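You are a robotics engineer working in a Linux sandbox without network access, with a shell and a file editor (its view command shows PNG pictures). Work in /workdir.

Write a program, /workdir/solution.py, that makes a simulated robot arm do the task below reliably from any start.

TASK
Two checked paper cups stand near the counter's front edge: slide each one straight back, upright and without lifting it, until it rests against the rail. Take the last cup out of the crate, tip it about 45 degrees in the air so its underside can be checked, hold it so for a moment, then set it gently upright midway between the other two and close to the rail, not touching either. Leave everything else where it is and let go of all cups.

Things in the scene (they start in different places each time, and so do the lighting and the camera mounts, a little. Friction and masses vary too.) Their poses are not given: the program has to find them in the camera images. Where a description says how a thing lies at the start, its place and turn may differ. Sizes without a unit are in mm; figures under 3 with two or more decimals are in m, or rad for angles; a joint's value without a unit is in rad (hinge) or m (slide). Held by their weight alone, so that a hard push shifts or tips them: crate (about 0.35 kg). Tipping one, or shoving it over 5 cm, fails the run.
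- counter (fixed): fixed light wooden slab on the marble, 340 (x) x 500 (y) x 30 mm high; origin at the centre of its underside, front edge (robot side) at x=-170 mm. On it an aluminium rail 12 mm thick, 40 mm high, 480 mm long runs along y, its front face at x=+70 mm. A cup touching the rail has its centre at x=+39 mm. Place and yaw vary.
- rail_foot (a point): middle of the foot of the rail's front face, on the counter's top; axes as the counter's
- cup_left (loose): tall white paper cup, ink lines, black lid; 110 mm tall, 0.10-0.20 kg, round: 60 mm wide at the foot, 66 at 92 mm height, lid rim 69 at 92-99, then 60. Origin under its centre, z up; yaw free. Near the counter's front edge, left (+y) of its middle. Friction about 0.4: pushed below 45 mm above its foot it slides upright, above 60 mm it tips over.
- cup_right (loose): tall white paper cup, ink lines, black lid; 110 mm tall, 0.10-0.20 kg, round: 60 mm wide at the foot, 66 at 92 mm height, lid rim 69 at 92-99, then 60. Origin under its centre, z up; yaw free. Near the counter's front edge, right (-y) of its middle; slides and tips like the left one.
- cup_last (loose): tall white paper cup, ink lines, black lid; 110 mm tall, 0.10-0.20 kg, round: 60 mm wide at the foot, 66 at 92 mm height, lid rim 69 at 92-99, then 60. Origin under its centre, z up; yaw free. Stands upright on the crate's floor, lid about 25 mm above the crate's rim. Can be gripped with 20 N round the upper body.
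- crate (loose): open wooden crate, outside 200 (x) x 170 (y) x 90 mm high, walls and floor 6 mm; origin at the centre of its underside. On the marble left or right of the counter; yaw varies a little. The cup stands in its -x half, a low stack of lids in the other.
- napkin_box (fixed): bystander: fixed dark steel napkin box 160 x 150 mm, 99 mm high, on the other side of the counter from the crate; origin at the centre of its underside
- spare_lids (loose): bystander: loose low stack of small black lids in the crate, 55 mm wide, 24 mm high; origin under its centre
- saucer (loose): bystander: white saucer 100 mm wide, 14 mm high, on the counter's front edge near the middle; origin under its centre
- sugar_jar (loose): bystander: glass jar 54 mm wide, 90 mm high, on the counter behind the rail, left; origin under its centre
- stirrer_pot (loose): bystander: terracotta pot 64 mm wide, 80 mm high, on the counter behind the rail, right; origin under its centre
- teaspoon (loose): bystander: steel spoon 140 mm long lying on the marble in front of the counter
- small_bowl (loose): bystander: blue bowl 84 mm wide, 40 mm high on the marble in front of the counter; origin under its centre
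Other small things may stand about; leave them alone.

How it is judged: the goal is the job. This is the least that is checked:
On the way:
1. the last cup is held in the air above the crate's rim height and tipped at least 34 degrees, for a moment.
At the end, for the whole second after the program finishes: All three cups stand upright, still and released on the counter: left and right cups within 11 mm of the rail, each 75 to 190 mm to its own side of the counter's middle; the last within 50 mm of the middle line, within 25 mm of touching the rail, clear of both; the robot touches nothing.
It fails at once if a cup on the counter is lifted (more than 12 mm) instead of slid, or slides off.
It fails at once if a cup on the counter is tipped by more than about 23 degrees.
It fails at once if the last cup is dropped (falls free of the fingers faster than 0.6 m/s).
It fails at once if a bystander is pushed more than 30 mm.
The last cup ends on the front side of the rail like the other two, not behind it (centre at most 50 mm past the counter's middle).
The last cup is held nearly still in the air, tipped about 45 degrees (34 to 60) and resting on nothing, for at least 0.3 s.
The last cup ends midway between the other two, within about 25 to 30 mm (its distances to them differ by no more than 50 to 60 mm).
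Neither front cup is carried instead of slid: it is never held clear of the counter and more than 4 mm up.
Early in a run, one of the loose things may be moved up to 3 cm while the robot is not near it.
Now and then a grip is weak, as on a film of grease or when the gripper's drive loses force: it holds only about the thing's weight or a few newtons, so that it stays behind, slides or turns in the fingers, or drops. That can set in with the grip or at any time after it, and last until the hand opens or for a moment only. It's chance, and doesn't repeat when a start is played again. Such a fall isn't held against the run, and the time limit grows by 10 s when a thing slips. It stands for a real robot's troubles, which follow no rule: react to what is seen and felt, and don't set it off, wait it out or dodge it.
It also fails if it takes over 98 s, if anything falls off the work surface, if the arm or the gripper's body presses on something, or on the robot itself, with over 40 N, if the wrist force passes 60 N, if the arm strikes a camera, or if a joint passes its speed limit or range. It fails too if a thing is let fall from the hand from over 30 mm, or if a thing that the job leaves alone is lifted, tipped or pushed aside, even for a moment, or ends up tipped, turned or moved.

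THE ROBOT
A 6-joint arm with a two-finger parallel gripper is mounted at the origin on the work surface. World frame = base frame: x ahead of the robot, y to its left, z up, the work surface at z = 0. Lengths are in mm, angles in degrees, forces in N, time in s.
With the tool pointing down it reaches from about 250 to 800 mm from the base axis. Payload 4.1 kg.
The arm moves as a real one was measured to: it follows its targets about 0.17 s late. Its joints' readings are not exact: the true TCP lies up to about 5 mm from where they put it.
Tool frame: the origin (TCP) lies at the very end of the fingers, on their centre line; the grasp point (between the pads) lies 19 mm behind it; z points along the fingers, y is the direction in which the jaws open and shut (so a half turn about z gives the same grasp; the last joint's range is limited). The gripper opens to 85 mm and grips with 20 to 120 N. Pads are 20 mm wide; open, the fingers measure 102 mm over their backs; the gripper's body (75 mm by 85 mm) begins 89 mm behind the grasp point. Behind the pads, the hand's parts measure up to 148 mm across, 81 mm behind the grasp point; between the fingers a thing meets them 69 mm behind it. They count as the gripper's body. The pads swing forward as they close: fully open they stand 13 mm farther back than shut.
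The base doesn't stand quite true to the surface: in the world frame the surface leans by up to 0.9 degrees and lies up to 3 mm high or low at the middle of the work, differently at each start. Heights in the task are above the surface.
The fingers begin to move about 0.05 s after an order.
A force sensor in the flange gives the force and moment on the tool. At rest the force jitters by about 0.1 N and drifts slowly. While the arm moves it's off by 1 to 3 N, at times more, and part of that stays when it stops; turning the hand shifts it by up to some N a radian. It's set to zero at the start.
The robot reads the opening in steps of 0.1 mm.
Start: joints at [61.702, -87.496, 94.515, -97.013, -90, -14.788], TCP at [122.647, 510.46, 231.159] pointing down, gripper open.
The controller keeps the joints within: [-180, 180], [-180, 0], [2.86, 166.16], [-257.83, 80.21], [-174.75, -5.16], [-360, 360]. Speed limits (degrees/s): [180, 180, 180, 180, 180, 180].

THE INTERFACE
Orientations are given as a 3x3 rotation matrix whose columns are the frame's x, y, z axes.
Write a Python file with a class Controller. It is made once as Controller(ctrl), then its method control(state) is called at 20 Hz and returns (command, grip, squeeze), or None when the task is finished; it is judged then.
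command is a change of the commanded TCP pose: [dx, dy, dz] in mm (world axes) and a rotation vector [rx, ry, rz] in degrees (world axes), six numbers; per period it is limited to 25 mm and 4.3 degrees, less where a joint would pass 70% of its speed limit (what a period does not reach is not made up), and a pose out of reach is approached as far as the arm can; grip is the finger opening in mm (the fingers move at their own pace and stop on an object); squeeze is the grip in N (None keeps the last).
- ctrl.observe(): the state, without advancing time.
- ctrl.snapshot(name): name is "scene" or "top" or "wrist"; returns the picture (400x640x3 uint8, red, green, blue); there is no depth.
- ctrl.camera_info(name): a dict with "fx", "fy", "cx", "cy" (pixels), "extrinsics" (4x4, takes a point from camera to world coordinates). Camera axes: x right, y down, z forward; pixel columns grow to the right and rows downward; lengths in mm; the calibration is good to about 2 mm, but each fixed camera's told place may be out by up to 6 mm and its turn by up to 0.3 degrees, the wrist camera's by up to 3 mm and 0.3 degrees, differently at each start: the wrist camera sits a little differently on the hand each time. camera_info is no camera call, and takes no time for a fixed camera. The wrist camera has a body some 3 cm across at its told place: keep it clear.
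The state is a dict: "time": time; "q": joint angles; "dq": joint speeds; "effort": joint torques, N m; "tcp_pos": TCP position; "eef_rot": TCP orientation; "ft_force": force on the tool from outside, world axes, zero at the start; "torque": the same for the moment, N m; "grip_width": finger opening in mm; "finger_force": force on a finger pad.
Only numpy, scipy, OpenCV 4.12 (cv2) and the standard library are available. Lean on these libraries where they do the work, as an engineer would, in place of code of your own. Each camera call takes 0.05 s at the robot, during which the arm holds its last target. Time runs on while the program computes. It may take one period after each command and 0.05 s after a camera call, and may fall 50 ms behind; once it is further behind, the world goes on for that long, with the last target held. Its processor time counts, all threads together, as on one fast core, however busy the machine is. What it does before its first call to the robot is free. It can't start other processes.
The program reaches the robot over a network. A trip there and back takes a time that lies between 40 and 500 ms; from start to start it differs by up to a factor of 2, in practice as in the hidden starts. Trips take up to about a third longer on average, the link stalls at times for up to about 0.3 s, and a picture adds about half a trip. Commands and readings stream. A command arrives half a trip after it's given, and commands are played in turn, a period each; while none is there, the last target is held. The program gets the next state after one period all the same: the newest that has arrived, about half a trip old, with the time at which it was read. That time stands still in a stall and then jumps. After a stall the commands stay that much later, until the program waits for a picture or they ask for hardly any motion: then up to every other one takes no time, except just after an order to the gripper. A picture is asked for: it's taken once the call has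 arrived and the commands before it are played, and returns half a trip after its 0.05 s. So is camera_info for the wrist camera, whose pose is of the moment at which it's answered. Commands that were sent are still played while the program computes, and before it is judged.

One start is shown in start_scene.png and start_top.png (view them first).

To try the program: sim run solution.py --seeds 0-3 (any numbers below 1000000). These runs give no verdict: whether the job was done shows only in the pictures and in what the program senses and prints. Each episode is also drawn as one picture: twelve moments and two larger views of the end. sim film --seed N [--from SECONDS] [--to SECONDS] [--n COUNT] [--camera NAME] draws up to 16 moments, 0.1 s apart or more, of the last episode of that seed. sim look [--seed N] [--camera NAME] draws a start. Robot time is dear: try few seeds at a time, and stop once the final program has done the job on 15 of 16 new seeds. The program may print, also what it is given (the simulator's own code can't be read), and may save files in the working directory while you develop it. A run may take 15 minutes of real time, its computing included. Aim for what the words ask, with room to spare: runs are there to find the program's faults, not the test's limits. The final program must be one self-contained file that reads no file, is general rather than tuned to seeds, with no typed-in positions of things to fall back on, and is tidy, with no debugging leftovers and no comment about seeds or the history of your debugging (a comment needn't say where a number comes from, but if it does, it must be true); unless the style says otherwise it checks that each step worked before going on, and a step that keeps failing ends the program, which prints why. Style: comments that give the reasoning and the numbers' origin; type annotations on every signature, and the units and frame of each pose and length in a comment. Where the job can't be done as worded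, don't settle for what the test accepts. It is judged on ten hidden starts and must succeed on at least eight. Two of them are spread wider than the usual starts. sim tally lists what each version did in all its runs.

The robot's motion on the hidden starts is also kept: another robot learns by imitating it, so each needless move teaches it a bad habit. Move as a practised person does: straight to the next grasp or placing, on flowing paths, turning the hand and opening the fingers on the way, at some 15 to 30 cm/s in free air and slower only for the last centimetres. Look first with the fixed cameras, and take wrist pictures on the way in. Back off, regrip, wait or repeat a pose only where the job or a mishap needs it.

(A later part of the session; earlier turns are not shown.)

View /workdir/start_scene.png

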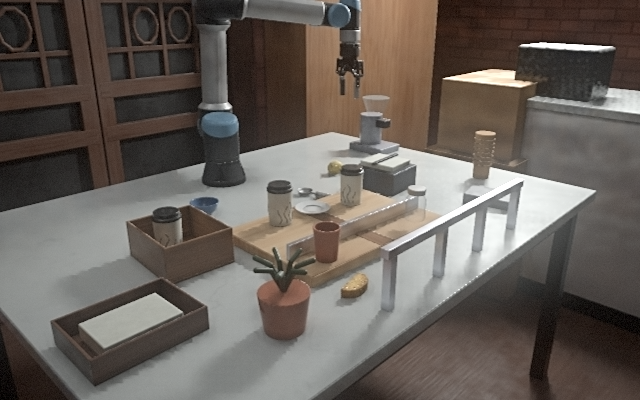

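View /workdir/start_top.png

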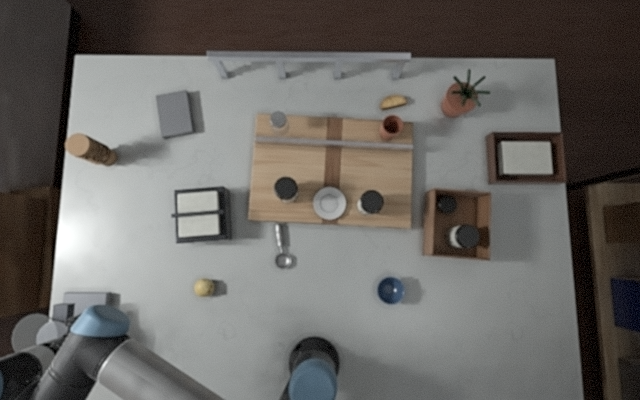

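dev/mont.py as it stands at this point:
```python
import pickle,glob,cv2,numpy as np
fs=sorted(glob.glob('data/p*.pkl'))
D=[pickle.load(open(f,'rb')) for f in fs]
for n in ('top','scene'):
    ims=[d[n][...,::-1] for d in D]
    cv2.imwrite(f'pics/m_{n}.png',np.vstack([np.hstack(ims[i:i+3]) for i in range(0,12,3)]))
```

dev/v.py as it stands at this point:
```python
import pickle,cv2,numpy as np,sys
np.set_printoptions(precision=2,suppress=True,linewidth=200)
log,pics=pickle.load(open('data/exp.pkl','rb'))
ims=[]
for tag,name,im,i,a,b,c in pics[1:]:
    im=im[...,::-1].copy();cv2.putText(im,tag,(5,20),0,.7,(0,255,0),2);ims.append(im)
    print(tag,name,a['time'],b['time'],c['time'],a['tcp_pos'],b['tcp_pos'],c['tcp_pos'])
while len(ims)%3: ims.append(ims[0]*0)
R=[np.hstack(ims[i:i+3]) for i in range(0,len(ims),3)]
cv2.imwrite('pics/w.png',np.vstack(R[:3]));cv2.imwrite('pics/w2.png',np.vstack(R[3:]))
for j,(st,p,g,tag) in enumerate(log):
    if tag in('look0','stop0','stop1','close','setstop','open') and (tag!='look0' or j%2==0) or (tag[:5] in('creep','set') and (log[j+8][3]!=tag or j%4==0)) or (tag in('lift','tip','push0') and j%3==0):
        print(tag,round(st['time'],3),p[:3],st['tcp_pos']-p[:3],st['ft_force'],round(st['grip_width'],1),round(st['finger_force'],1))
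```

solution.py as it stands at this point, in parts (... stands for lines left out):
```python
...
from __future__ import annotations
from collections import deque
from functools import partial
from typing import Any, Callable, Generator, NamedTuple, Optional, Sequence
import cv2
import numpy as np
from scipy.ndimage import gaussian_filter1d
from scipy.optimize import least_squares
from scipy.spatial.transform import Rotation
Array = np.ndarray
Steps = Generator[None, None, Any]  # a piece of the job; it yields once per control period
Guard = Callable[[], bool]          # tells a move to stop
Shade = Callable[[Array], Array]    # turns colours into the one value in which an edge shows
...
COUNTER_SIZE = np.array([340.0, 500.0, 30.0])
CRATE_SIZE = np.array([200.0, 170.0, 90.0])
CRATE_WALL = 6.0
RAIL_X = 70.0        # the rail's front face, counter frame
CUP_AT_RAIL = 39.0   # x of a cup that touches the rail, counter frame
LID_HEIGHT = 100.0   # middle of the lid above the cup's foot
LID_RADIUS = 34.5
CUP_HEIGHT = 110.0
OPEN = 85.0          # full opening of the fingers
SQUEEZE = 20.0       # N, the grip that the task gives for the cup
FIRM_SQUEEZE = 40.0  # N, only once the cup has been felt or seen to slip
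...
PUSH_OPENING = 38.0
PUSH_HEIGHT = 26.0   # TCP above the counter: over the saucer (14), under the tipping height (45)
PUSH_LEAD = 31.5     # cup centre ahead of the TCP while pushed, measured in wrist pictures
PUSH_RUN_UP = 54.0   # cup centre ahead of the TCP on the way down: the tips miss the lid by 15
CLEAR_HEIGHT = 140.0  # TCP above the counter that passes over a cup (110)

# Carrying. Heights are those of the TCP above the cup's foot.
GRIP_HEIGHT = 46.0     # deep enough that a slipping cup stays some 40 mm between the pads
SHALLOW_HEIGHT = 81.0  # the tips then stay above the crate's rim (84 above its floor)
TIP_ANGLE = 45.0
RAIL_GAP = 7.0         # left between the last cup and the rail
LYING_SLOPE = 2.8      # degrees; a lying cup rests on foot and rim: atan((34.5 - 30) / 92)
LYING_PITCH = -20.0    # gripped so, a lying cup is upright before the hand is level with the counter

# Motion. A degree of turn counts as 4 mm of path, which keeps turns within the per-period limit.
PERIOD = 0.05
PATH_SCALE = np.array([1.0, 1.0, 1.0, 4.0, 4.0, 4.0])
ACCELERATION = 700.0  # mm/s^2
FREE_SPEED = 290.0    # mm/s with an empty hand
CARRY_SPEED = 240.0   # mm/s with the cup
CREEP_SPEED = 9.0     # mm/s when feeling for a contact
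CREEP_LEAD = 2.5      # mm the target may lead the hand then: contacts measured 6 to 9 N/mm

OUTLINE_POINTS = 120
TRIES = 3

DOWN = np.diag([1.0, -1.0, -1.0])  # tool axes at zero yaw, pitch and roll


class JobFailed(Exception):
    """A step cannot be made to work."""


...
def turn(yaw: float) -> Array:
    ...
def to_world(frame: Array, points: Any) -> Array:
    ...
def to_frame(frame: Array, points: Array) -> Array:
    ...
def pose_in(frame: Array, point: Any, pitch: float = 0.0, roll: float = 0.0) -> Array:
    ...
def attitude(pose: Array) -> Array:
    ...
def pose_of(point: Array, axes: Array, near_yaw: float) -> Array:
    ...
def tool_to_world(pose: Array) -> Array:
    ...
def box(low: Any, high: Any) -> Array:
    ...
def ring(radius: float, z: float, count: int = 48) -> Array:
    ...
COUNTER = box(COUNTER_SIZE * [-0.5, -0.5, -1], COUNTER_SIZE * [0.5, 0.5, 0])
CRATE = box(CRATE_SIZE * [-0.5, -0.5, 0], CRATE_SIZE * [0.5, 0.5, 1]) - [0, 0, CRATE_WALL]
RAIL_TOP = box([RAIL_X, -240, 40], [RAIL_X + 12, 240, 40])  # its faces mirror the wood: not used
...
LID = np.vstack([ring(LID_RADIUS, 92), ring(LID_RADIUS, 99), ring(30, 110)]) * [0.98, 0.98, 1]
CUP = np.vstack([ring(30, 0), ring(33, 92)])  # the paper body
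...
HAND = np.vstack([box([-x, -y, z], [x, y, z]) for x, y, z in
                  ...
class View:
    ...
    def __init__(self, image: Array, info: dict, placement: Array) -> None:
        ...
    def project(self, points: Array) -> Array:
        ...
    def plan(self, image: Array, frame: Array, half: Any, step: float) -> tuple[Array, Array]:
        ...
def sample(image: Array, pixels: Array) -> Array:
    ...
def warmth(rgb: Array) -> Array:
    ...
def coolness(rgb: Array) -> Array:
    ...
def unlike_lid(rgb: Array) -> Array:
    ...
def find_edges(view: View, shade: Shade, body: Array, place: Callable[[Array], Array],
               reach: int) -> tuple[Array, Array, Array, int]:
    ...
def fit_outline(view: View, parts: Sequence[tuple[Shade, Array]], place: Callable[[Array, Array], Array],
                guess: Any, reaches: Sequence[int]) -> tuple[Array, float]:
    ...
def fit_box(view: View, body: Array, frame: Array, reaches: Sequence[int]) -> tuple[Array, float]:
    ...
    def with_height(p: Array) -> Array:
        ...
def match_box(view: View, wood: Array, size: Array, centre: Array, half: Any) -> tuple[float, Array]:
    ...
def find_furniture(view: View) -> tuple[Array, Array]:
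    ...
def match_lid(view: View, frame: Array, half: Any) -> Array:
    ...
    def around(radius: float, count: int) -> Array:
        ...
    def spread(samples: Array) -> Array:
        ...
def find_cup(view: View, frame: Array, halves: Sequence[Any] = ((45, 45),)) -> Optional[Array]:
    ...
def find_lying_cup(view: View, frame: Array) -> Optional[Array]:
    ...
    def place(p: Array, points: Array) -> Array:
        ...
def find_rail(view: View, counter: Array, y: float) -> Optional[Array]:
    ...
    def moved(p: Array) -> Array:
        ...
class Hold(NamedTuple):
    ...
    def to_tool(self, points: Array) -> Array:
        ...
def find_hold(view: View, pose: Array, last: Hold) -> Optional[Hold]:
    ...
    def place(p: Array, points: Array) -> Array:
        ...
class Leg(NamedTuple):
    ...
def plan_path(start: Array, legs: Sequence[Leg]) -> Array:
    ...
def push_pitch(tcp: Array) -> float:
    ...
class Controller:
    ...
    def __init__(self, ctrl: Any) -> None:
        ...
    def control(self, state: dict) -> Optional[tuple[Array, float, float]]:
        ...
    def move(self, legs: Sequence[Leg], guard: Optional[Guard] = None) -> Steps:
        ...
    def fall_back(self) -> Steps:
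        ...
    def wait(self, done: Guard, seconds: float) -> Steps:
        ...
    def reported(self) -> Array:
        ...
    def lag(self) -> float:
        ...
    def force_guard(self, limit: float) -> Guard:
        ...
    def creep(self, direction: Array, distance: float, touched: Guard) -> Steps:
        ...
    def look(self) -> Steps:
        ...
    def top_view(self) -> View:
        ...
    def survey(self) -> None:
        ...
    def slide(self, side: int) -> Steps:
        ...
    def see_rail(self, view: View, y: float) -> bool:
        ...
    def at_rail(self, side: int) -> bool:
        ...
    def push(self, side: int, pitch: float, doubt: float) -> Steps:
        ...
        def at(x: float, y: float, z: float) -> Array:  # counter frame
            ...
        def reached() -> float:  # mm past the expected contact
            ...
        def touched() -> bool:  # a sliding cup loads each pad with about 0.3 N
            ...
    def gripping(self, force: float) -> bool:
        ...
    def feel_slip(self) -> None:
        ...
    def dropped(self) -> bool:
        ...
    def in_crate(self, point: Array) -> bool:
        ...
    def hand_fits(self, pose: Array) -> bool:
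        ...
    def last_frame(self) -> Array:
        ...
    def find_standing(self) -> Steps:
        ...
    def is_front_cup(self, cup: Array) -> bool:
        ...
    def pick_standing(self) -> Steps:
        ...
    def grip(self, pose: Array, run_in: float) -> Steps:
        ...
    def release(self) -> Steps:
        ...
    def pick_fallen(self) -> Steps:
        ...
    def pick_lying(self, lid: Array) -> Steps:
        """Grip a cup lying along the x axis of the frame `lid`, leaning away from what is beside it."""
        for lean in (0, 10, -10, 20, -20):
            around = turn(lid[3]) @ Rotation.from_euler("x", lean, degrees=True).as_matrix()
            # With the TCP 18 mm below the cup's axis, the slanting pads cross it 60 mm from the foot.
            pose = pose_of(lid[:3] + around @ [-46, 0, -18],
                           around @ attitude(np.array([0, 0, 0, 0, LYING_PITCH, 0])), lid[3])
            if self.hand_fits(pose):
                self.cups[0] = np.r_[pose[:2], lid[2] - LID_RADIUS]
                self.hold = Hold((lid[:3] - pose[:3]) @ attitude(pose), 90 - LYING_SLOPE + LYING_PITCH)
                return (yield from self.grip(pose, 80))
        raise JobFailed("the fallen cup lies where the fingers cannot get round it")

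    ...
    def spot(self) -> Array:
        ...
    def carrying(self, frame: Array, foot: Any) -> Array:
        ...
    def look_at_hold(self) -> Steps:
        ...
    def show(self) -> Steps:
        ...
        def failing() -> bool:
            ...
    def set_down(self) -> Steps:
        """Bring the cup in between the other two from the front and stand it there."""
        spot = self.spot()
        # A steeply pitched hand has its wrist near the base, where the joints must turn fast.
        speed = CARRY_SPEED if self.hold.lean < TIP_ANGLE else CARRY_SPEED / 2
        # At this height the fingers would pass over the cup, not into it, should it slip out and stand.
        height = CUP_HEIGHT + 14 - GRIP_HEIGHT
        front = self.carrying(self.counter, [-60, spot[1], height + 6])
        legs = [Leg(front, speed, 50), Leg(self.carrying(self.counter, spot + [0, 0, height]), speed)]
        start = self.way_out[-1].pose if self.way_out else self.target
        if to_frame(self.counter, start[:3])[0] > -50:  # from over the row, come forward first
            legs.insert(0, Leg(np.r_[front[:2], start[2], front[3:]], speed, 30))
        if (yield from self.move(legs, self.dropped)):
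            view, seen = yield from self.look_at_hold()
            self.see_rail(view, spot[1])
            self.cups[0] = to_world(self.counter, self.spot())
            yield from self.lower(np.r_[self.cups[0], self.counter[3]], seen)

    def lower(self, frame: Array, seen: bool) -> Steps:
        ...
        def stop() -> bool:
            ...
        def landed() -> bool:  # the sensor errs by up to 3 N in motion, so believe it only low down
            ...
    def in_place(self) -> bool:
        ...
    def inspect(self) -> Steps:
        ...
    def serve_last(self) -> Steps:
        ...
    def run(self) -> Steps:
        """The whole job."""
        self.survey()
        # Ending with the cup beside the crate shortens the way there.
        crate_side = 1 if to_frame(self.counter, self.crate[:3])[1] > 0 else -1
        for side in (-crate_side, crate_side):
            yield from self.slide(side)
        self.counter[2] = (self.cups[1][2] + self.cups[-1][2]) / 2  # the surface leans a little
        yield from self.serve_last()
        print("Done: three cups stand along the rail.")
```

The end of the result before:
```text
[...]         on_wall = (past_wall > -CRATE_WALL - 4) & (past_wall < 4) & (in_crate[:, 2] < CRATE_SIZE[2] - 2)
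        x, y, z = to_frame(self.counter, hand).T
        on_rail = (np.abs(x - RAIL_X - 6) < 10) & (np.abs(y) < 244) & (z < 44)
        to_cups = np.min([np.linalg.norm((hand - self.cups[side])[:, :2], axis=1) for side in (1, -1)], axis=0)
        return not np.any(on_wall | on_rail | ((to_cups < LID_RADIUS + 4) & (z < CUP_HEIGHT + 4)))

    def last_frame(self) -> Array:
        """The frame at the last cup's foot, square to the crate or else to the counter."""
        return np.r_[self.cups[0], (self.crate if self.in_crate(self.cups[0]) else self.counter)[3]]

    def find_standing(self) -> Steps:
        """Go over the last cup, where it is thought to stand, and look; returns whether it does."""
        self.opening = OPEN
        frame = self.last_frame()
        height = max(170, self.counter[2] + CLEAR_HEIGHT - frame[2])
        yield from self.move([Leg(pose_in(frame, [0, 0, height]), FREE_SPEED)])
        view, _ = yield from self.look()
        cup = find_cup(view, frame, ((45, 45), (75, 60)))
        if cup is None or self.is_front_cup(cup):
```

```bash
cd /workdir; python3 - <<'E'
s=open('solution.py').read()
def rep(a,b):
    global s
    assert s.count(a)==1,a
    s=s.replace(a,b)
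rep('''# Motion. A degree of turn counts as 4 mm of path, which keeps turns within the per-period limit.
''','''# Motion. A degree of turn counts as 4 mm of path, which keeps turns within the per-period limit;
# a degree of pitch counts as 6, because a wrist joint turns up to twice as far as the hand then.
''')
rep('1.0, 4.0, 4.0, 4.0]','1.0, 4.0, 6.0, 4.0]')
rep("LYING_PITCH = -20.0    # gripped so, a lying cup is upright before the hand is level with the counter","LYING_PITCH = -25.0    # a lying cup gripped so is upright at a pitch of 62, within the wrist's range")
rep('''        # A steeply pitched hand has its wrist near the base, where the joints must turn fast.
        speed = CARRY_SPEED if self.hold.lean < TIP_ANGLE else CARRY_SPEED / 2
''','''        # A steeply pitched hand has its wrist near the base, where the joints must turn fast.
        speed = CARRY_SPEED * (1.0 if self.hold.lean < TIP_ANGLE else 0.7)
''')
rep("cross it 60 mm from the foot","cross it 62 mm from the foot")
rep('''        print("Done: three cups stand along the rail.")
''','''        row = np.array([to_frame(self.counter, self.cups[side]) for side in (1, 0, -1)])
        print("Done. Left, last and right cup stand {:.0f}, {:.0f} and {:.0f} mm from the rail, "
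              "{:.0f} and {:.0f} mm apart.".format(*np.maximum(CUP_AT_RAIL - row[:, 0], 0), *-np.diff(row[:, 1])))
''')
rep("DOWN = np.diag","DOWN = np.diag")
rep("OUTLINE_POINTS = 120\nTRIES = 3\n","OUTLINE_POINTS = 120  # places along an outline at which an edge is sought\nTRIES = 3             # attempts at a step before the job is given up\n")
import re
s=re.sub(r'\n{4,}','\n\n\n',s)
open('solution.py','w').write(s)
E
mkdir -p looks; for i in $(seq 100 139); do p=$(sim look --seed $i --camera top | sed 's/picture: //'); mv $p looks/$i.png; done
cat > dev/lk.py <<'E'
import pickle,glob,sys,numpy as np,cv2
sys.path.insert(0,'.');import solution as S;from solution import *
np.set_printoptions(precision=0,suppress=True,linewidth=200)
D=[pickle.load(open(f,'rb')) for f in sorted(glob.glob('data/p*.pkl'))]
i=dict(D[0]['top_i']);E=np.eye(4);E[:3,3]=np.mean([d['top_i']['extrinsics'][:3,3] for d in D],0);E[:3,:3]=Rotation.from_matrix([d['top_i']['extrinsics'][:3,:3] for d in D]).mean().as_matrix()
mb=S.match_box;sc=[]
def spy(*a):
    r=mb(*a);sc.append(round(r[0],2));return r
S.match_box=spy
out=[];allsc=[]
for f in sorted(glob.glob('looks/*.png')):
    im=cv2.imread(f);c=Controller.__new__(Controller);c.first_view=v=View(im[...,::-1],i,E);c.cups={};sc.clear();c.survey();allsc.append([sc[0],max(sc[1:]),min(sc[1:])])
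    for P in [to_world(c.counter,COUNTER),to_world(c.crate,CRATE)]+[LID+p for p in c.cups.values()]:
        cv2.polylines(im,[cv2.convexHull(v.project(P).round().astype('i4'))],True,(0,255,0),1)
    out.append(im[80:290,120:530])
np.set_printoptions(precision=2);print(np.min(allsc,0),np.max(allsc,0))
cv2.imwrite('pics/w.png',np.vstack([np.hstack(out[k:k+5]) for k in range(0,40,5)]))
E
python3 dev/lk.py; sed -n '715,$p' solution.py; awk 'length>115' solution.py
```

View /workdir/pics/w.png

```text
[0.75 0.5  0.02] [0.82 0.79 0.31]

    def pick_standing(self) -> Steps:
        """Grip the upright last cup from above, turning the hand if a wall is in the fingers' way."""
        frame = self.last_frame()
        pose = pose_in(frame, [0, 0, SHALLOW_HEIGHT])
        for twist in sorted(range(-90, 91, 10), key=abs):
            deep = pose_in(frame + [0, 0, 0, twist], [0, 0, GRIP_HEIGHT])
            if self.hand_fits(deep):
                pose = deep
                break
        height = pose[2] - frame[2]
        self.hold = Hold(np.array([0, 0, height - LID_HEIGHT]), 0.0)
        return (yield from self.grip(pose, 125 - height))  # in line with it from 15 mm over the lid

    def grip(self, pose: Array, run_in: float) -> Steps:
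        """Come down the last `run_in` mm to `pose` and close; returns whether the grip is firm."""
        # A hand that leans aside comes in along that lean, so that the cup passes between the fingers.
        jaws = attitude(pose)[:, 1]
        above = pose + np.r_[run_in * ([0, 0, 1] - jaws[2] * jaws), 0, 0, 0]
        if np.abs(pose - self.target)[3:].max() > 25:
            # A large turn shifts the force sensor's zero, so it comes before the guarded part.
            yield from self.move([Leg(np.r_[above[:2], self.target[2], above[3:]], FREE_SPEED)])
            yield from self.wait(lambda: self.lag() < 7, 2.0)
        blocked = self.force_guard(9.0)
        yield from self.move([Leg(above, 200, 20), Leg(pose, 120)], blocked)
        yield from self.wait(lambda: blocked() or self.lag() < 3, 2.0)
        if not blocked():
            self.opening = 0.0
            yield from self.wait(lambda: self.gripping(0.75 * SQUEEZE) or self.dropped(), 1.0)
            if self.gripping(0.75 * SQUEEZE):
                self.lift_off = pose[2] + 5
                # Lift until the foot is well over the crate's rim or, elsewhere, over the other cups.
                foot_z = CRATE_SIZE[2] + 45 if self.in_crate(pose[:3]) else self.counter[2] + CLEAR_HEIGHT
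                tcp_z = foot_z + np.linalg.norm(self.hold.to_tool(np.zeros(3)))
                self.way_out = [Leg(np.r_[pose[:2], tcp_z, pose[3:]], 180, 35)]
                return True
        yield from self.fall_back()
        yield from self.release()
        return False

    def release(self) -> Steps:
        """Open the fingers and plan to leave upwards, clear of every cup."""
        self.opening, self.squeeze = OPEN, SQUEEZE
        self.lift_off, self.held_width = np.inf, None
        if not (yield from self.wait(lambda: self.state["grip_width"] > 70, 2.0)):
            raise JobFailed("the fingers do not open")
        clear = self.target.copy()
        clear[2] = max(clear[2], self.counter[2] + CLEAR_HEIGHT)
        self.way_out = [Leg(clear, 200, 20)]
        if self.target[4] > 20:  # a steeply pitched hand backs off the cup first
            back = np.r_[-60 * attitude(self.target)[:, 2], 0, 0, 0]
            self.way_out = [Leg(self.target + back, 150, 15), Leg(clear + back, 200, 20)]

    def pick_fallen(self) -> Steps:
        """Find a lost cup as the new dark spot in the top picture; returns whether it is gripped."""
        self.opening = OPEN
        yield from self.move([Leg(self.home, FREE_SPEED)])
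        yield from self.wait(lambda: self.lag() < 7, 2.0)
        view = self.top_view()
        before, now = (np.log(np.maximum(cv2.GaussianBlur(unlike_lid(v.rgb), (0, 0), 2.0), 0) + 20)
                       for v in (self.first_view, view))
        darker = before - now
        for side in (1, -1):
            outline = view.project(np.vstack([LID, CUP]) * [1.4, 1.4, 1] + self.cups[side])
            cv2.fillConvexPoly(darker, cv2.convexHull(outline.astype(np.int32)), 0)
        plan, grid = view.plan(darker, np.array([520, 0, COUNTER_SIZE[2] + LID_RADIUS, 0]), (270, 620), 4.0)
        spot = grid.reshape(-1, 3)[plan.argmax()]
        on_counter = np.all(np.abs(to_frame(self.counter, spot)[:2]) < COUNTER_SIZE[:2] / 2)
        spot[2] = (self.counter[2] if on_counter else self.crate[2] if self.in_crate(spot)
                   else self.counter[2] - COUNTER_SIZE[2])
        print(f"The last cup has fallen near x = {spot[0]:.0f}, y = {spot[1]:.0f}.")

        frame = np.r_[spot, self.counter[3]]
        yield from self.move([Leg(pose_in(frame, [-45, 0, 180]), FREE_SPEED)])
        view, _ = yield from self.look()
        standing = find_cup(view, frame, ((70, 70),))
        if standing is not None and not self.is_front_cup(standing):
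            self.cups[0] = standing
            return (yield from self.pick_standing())
        lid = find_lying_cup(view, frame)
        return lid is not None and (yield from self.pick_lying(lid))

    def pick_lying(self, lid: Array) -> Steps:
        """Grip a cup lying along the x axis of the frame `lid`, leaning away from what is beside it."""
        for lean in (0, 10, -10, 20, -20):
            around = turn(lid[3]) @ Rotation.from_euler("x", lean, degrees=True).as_matrix()
            # With the TCP 18 mm below the cup's axis, the slanting pads cross it 62 mm from the foot.
            pose = pose_of(lid[:3] + around @ [-46, 0, -18],
                           around @ attitude(np.array([0, 0, 0, 0, LYING_PITCH, 0])), lid[3])
            if self.hand_fits(pose):
                self.cups[0] = np.r_[pose[:2], lid[2] - LID_RADIUS]
                self.hold = Hold((lid[:3] - pose[:3]) @ attitude(pose), 90 - LYING_SLOPE + LYING_PITCH)
                return (yield from self.grip(pose, 80))
        raise JobFailed("the fallen cup lies where the fingers cannot get round it")

    # -- carrying the last cup

    def spot(self) -> Array:
        """Where the last cup belongs, counter frame."""
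        middle = to_frame(self.counter, (self.cups[1] + self.cups[-1]) / 2)[1]
        return np.array([CUP_AT_RAIL - RAIL_GAP, np.clip(middle, -40, 40), 0.0])

    def carrying(self, frame: Array, foot: Any) -> Array:
        """The pose that has the held cup upright with its foot at the point `foot` of `frame`."""
        pose = pose_in(frame, foot, self.hold.lean)
        pose[:3] -= attitude(pose) @ self.hold.to_tool(np.zeros(3))
        return pose

    def look_at_hold(self) -> Steps:
        """Take a wrist picture and update the hold; returns the view and whether the cup was seen."""
        view, pose = yield from self.look()
        seen = find_hold(view, pose, self.hold)
        if seen is not None:
            if seen.lid[2] - self.hold.lid[2] > 8:  # it has slid down the pads
                self.squeeze = FIRM_SQUEEZE
            self.hold = seen
        return view, seen is not None

    def show(self) -> Steps:
        """Lift the cup and hold it tipped on the way to its place; returns whether that was done."""
        def failing() -> bool:
            return not self.gripping(0.5 * SQUEEZE)

        start, lying = self.target, self.hold.lean > TIP_ANGLE
        # Half way, in front of the row. A cup that slid out would land some 90 mm to the right,
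        # so the place stays that far in from the counter's right edge.
        y = np.clip((to_frame(self.counter, self.cups[0])[1] + self.spot()[1]) / 2, -100, 200)
        tipped = pose_in(self.counter, [-95, y, self.way_out[-1].pose[2] - self.counter[2]])
        if lying:  # it passes that angle on its way upright
            tipped[4] = self.hold.lean - TIP_ANGLE
        else:
            # Rolled, the cup lies on one pad instead of twisting between the two, and its
            # underside faces right, where the scene camera is.
            tipped[5] = -TIP_ANGLE
        if not (yield from self.move([Leg(tipped, CARRY_SPEED)], failing)):
            print("The grip on the last cup gave way.")
            if not (self.dropped() or lying) and np.linalg.norm((self.reported() - start)[:2]) < 3:
                # Still over its old place: stand it there again for a fresh grip.
                yield from self.move([Leg(np.r_[start[:2], self.target[2], start[3:]], 180)])
                _, seen = yield from self.look_at_hold()
                yield from self.lower(np.r_[self.cups[0], start[3]], seen)
            return False
        yield from self.look_at_hold()
        if (yield from self.wait(failing, 0.3)):  # with the picture, over half a second at rest
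            return False
        axis = attitude(self.reported()) @ (self.hold.to_tool([0, 0, 1]) - self.hold.to_tool([0, 0, 0]))
        return bool(abs(np.degrees(np.arccos(axis[2])) - TIP_ANGLE) < 8)

    def set_down(self) -> Steps:
        """Bring the cup in between the other two from the front and stand it there."""
        spot = self.spot()
        # A steeply pitched hand has its wrist near the base, where the joints must turn fast.
        speed = CARRY_SPEED * (1.0 if self.hold.lean < TIP_ANGLE else 0.7)
        # At this height the fingers would pass over the cup, not into it, should it slip out and stand.
        height = CUP_HEIGHT + 14 - GRIP_HEIGHT
        front = self.carrying(self.counter, [-60, spot[1], height + 6])
        legs = [Leg(front, speed, 50), Leg(self.carrying(self.counter, spot + [0, 0, height]), speed)]
        start = self.way_out[-1].pose if self.way_out else self.target
        if to_frame(self.counter, start[:3])[0] > -50:  # from over the row, come forward first
            legs.insert(0, Leg(np.r_[front[:2], start[2], front[3:]], speed, 30))
        if (yield from self.move(legs, self.dropped)):
            view, seen = yield from self.look_at_hold()
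            self.see_rail(view, spot[1])
            self.cups[0] = to_world(self.counter, self.spot())
            yield from self.lower(np.r_[self.cups[0], self.counter[3]], seen)

    def lower(self, frame: Array, seen: bool) -> Steps:
        """Lower the cup on to the origin of `frame` until it is felt to stand, and let go."""
        # Just seen in the hand, the cup's height is known to 4 mm; else it may have slid down.
        doubt = 5.0 if seen else 28.0
        standing = self.carrying(frame, [0, 0, 0])
        rest = np.median(self.forces, axis=0)[2]
        blocked = self.force_guard(7.0)

        def stop() -> bool:
            return self.dropped() or blocked()

        def landed() -> bool:  # the sensor errs by up to 3 N in motion, so believe it only low down
            low = self.state["tcp_pos"][2] < standing[2] + doubt + 3
            return stop() or (low and self.state["ft_force"][2] - rest > 3.5)

        height = self.target[2] - standing[2]
        legs = [Leg(standing + [0, 0, np.clip(height, 1, z), 0, 0, 0], speed, 10)
                for z, speed in ((doubt + 12, 120), (doubt, 50))]
        arrived = yield from self.move(legs, stop)
        if self.dropped():
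            self.opening = OPEN  # at once, so that the fingers do not come down on its lid
        if not arrived:
            yield from self.fall_back()
        if self.opening != OPEN:
            # A weak grip passes on too little force to feel; it ends 8 mm deep, with the cup slid up.
            yield from self.creep(np.array([0, 0, -1.0]), self.target[2] - standing[2] + 8, landed)
        yield from self.release()

    # -- checking and putting it all together

    def in_place(self) -> bool:
        """Whether the last cup, as last seen, stands where it belongs."""
        off = np.abs(to_frame(self.counter, self.cups[0]) - self.spot())
        return bool(off[0] < 11 and off[1] < 15)

    def inspect(self) -> Steps:
        """Look at the row on the way up and push a front cup again if need be.

        Returns whether the last cup was seen in its place.
        """
        yield from self.move([Leg(pose_in(self.counter, self.spot() + [0, 0, 175]), FREE_SPEED)])
        view, _ = yield from self.look()
        seen = {side: find_cup(view, np.r_[self.cups[side], self.counter[3]]) for side in (1, -1, 0)}
        self.cups.update({side: cup for side, cup in seen.items() if cup is not None})
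        self.see_rail(view, 0.0)
        for side in (1, -1):
            if seen[side] is None or not self.at_rail(side):
                yield from self.slide(side)
        if self.way_out:
            yield from self.move([])
        return seen[0] is not None and self.in_place()

    def serve_last(self) -> Steps:
        """Show the last cup's underside and stand it in the row, starting over after a mishap."""
        shown = lost = False
        for _ in range(TRIES + 2):
            lost = lost or not (yield from self.find_standing())
            if lost:
                held = yield from self.pick_fallen()
            elif shown and self.in_place():
                return
            else:
                held = yield from self.pick_standing()
            if not held:
                print("The last cup was not gripped.")
                continue
            lost = False
            shown = shown or (yield from self.show())
            if self.opening == OPEN:  # it was put back
                continue
            if not self.dropped():
                yield from self.set_down()
            if self.opening != OPEN:
                print("The last cup slipped out of the fingers.")
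                lost = np.linalg.norm(self.state["tcp_pos"][:2] - self.cups[0][:2]) > 60
                yield from self.release()
            elif shown and (yield from self.inspect()):
                return
        raise JobFailed("the last cup could not be shown and put in its place")

    def run(self) -> Steps:
        """The whole job."""
        self.survey()
        # Ending with the cup beside the crate shortens the way there.
        crate_side = 1 if to_frame(self.counter, self.crate[:3])[1] > 0 else -1
        for side in (-crate_side, crate_side):
            yield from self.slide(side)
        self.counter[2] = (self.cups[1][2] + self.cups[-1][2]) / 2  # the surface leans a little
        yield from self.serve_last()
        row = np.array([to_frame(self.counter, self.cups[side]) for side in (1, 0, -1)])
        print("Done. Left, last and right cup stand {:.0f}, {:.0f} and {:.0f} mm from the rail, "
              "{:.0f} and {:.0f} mm apart.".format(*np.maximum(CUP_AT_RAIL - row[:, 0], 0), *-np.diff(row[:, 1])))
```

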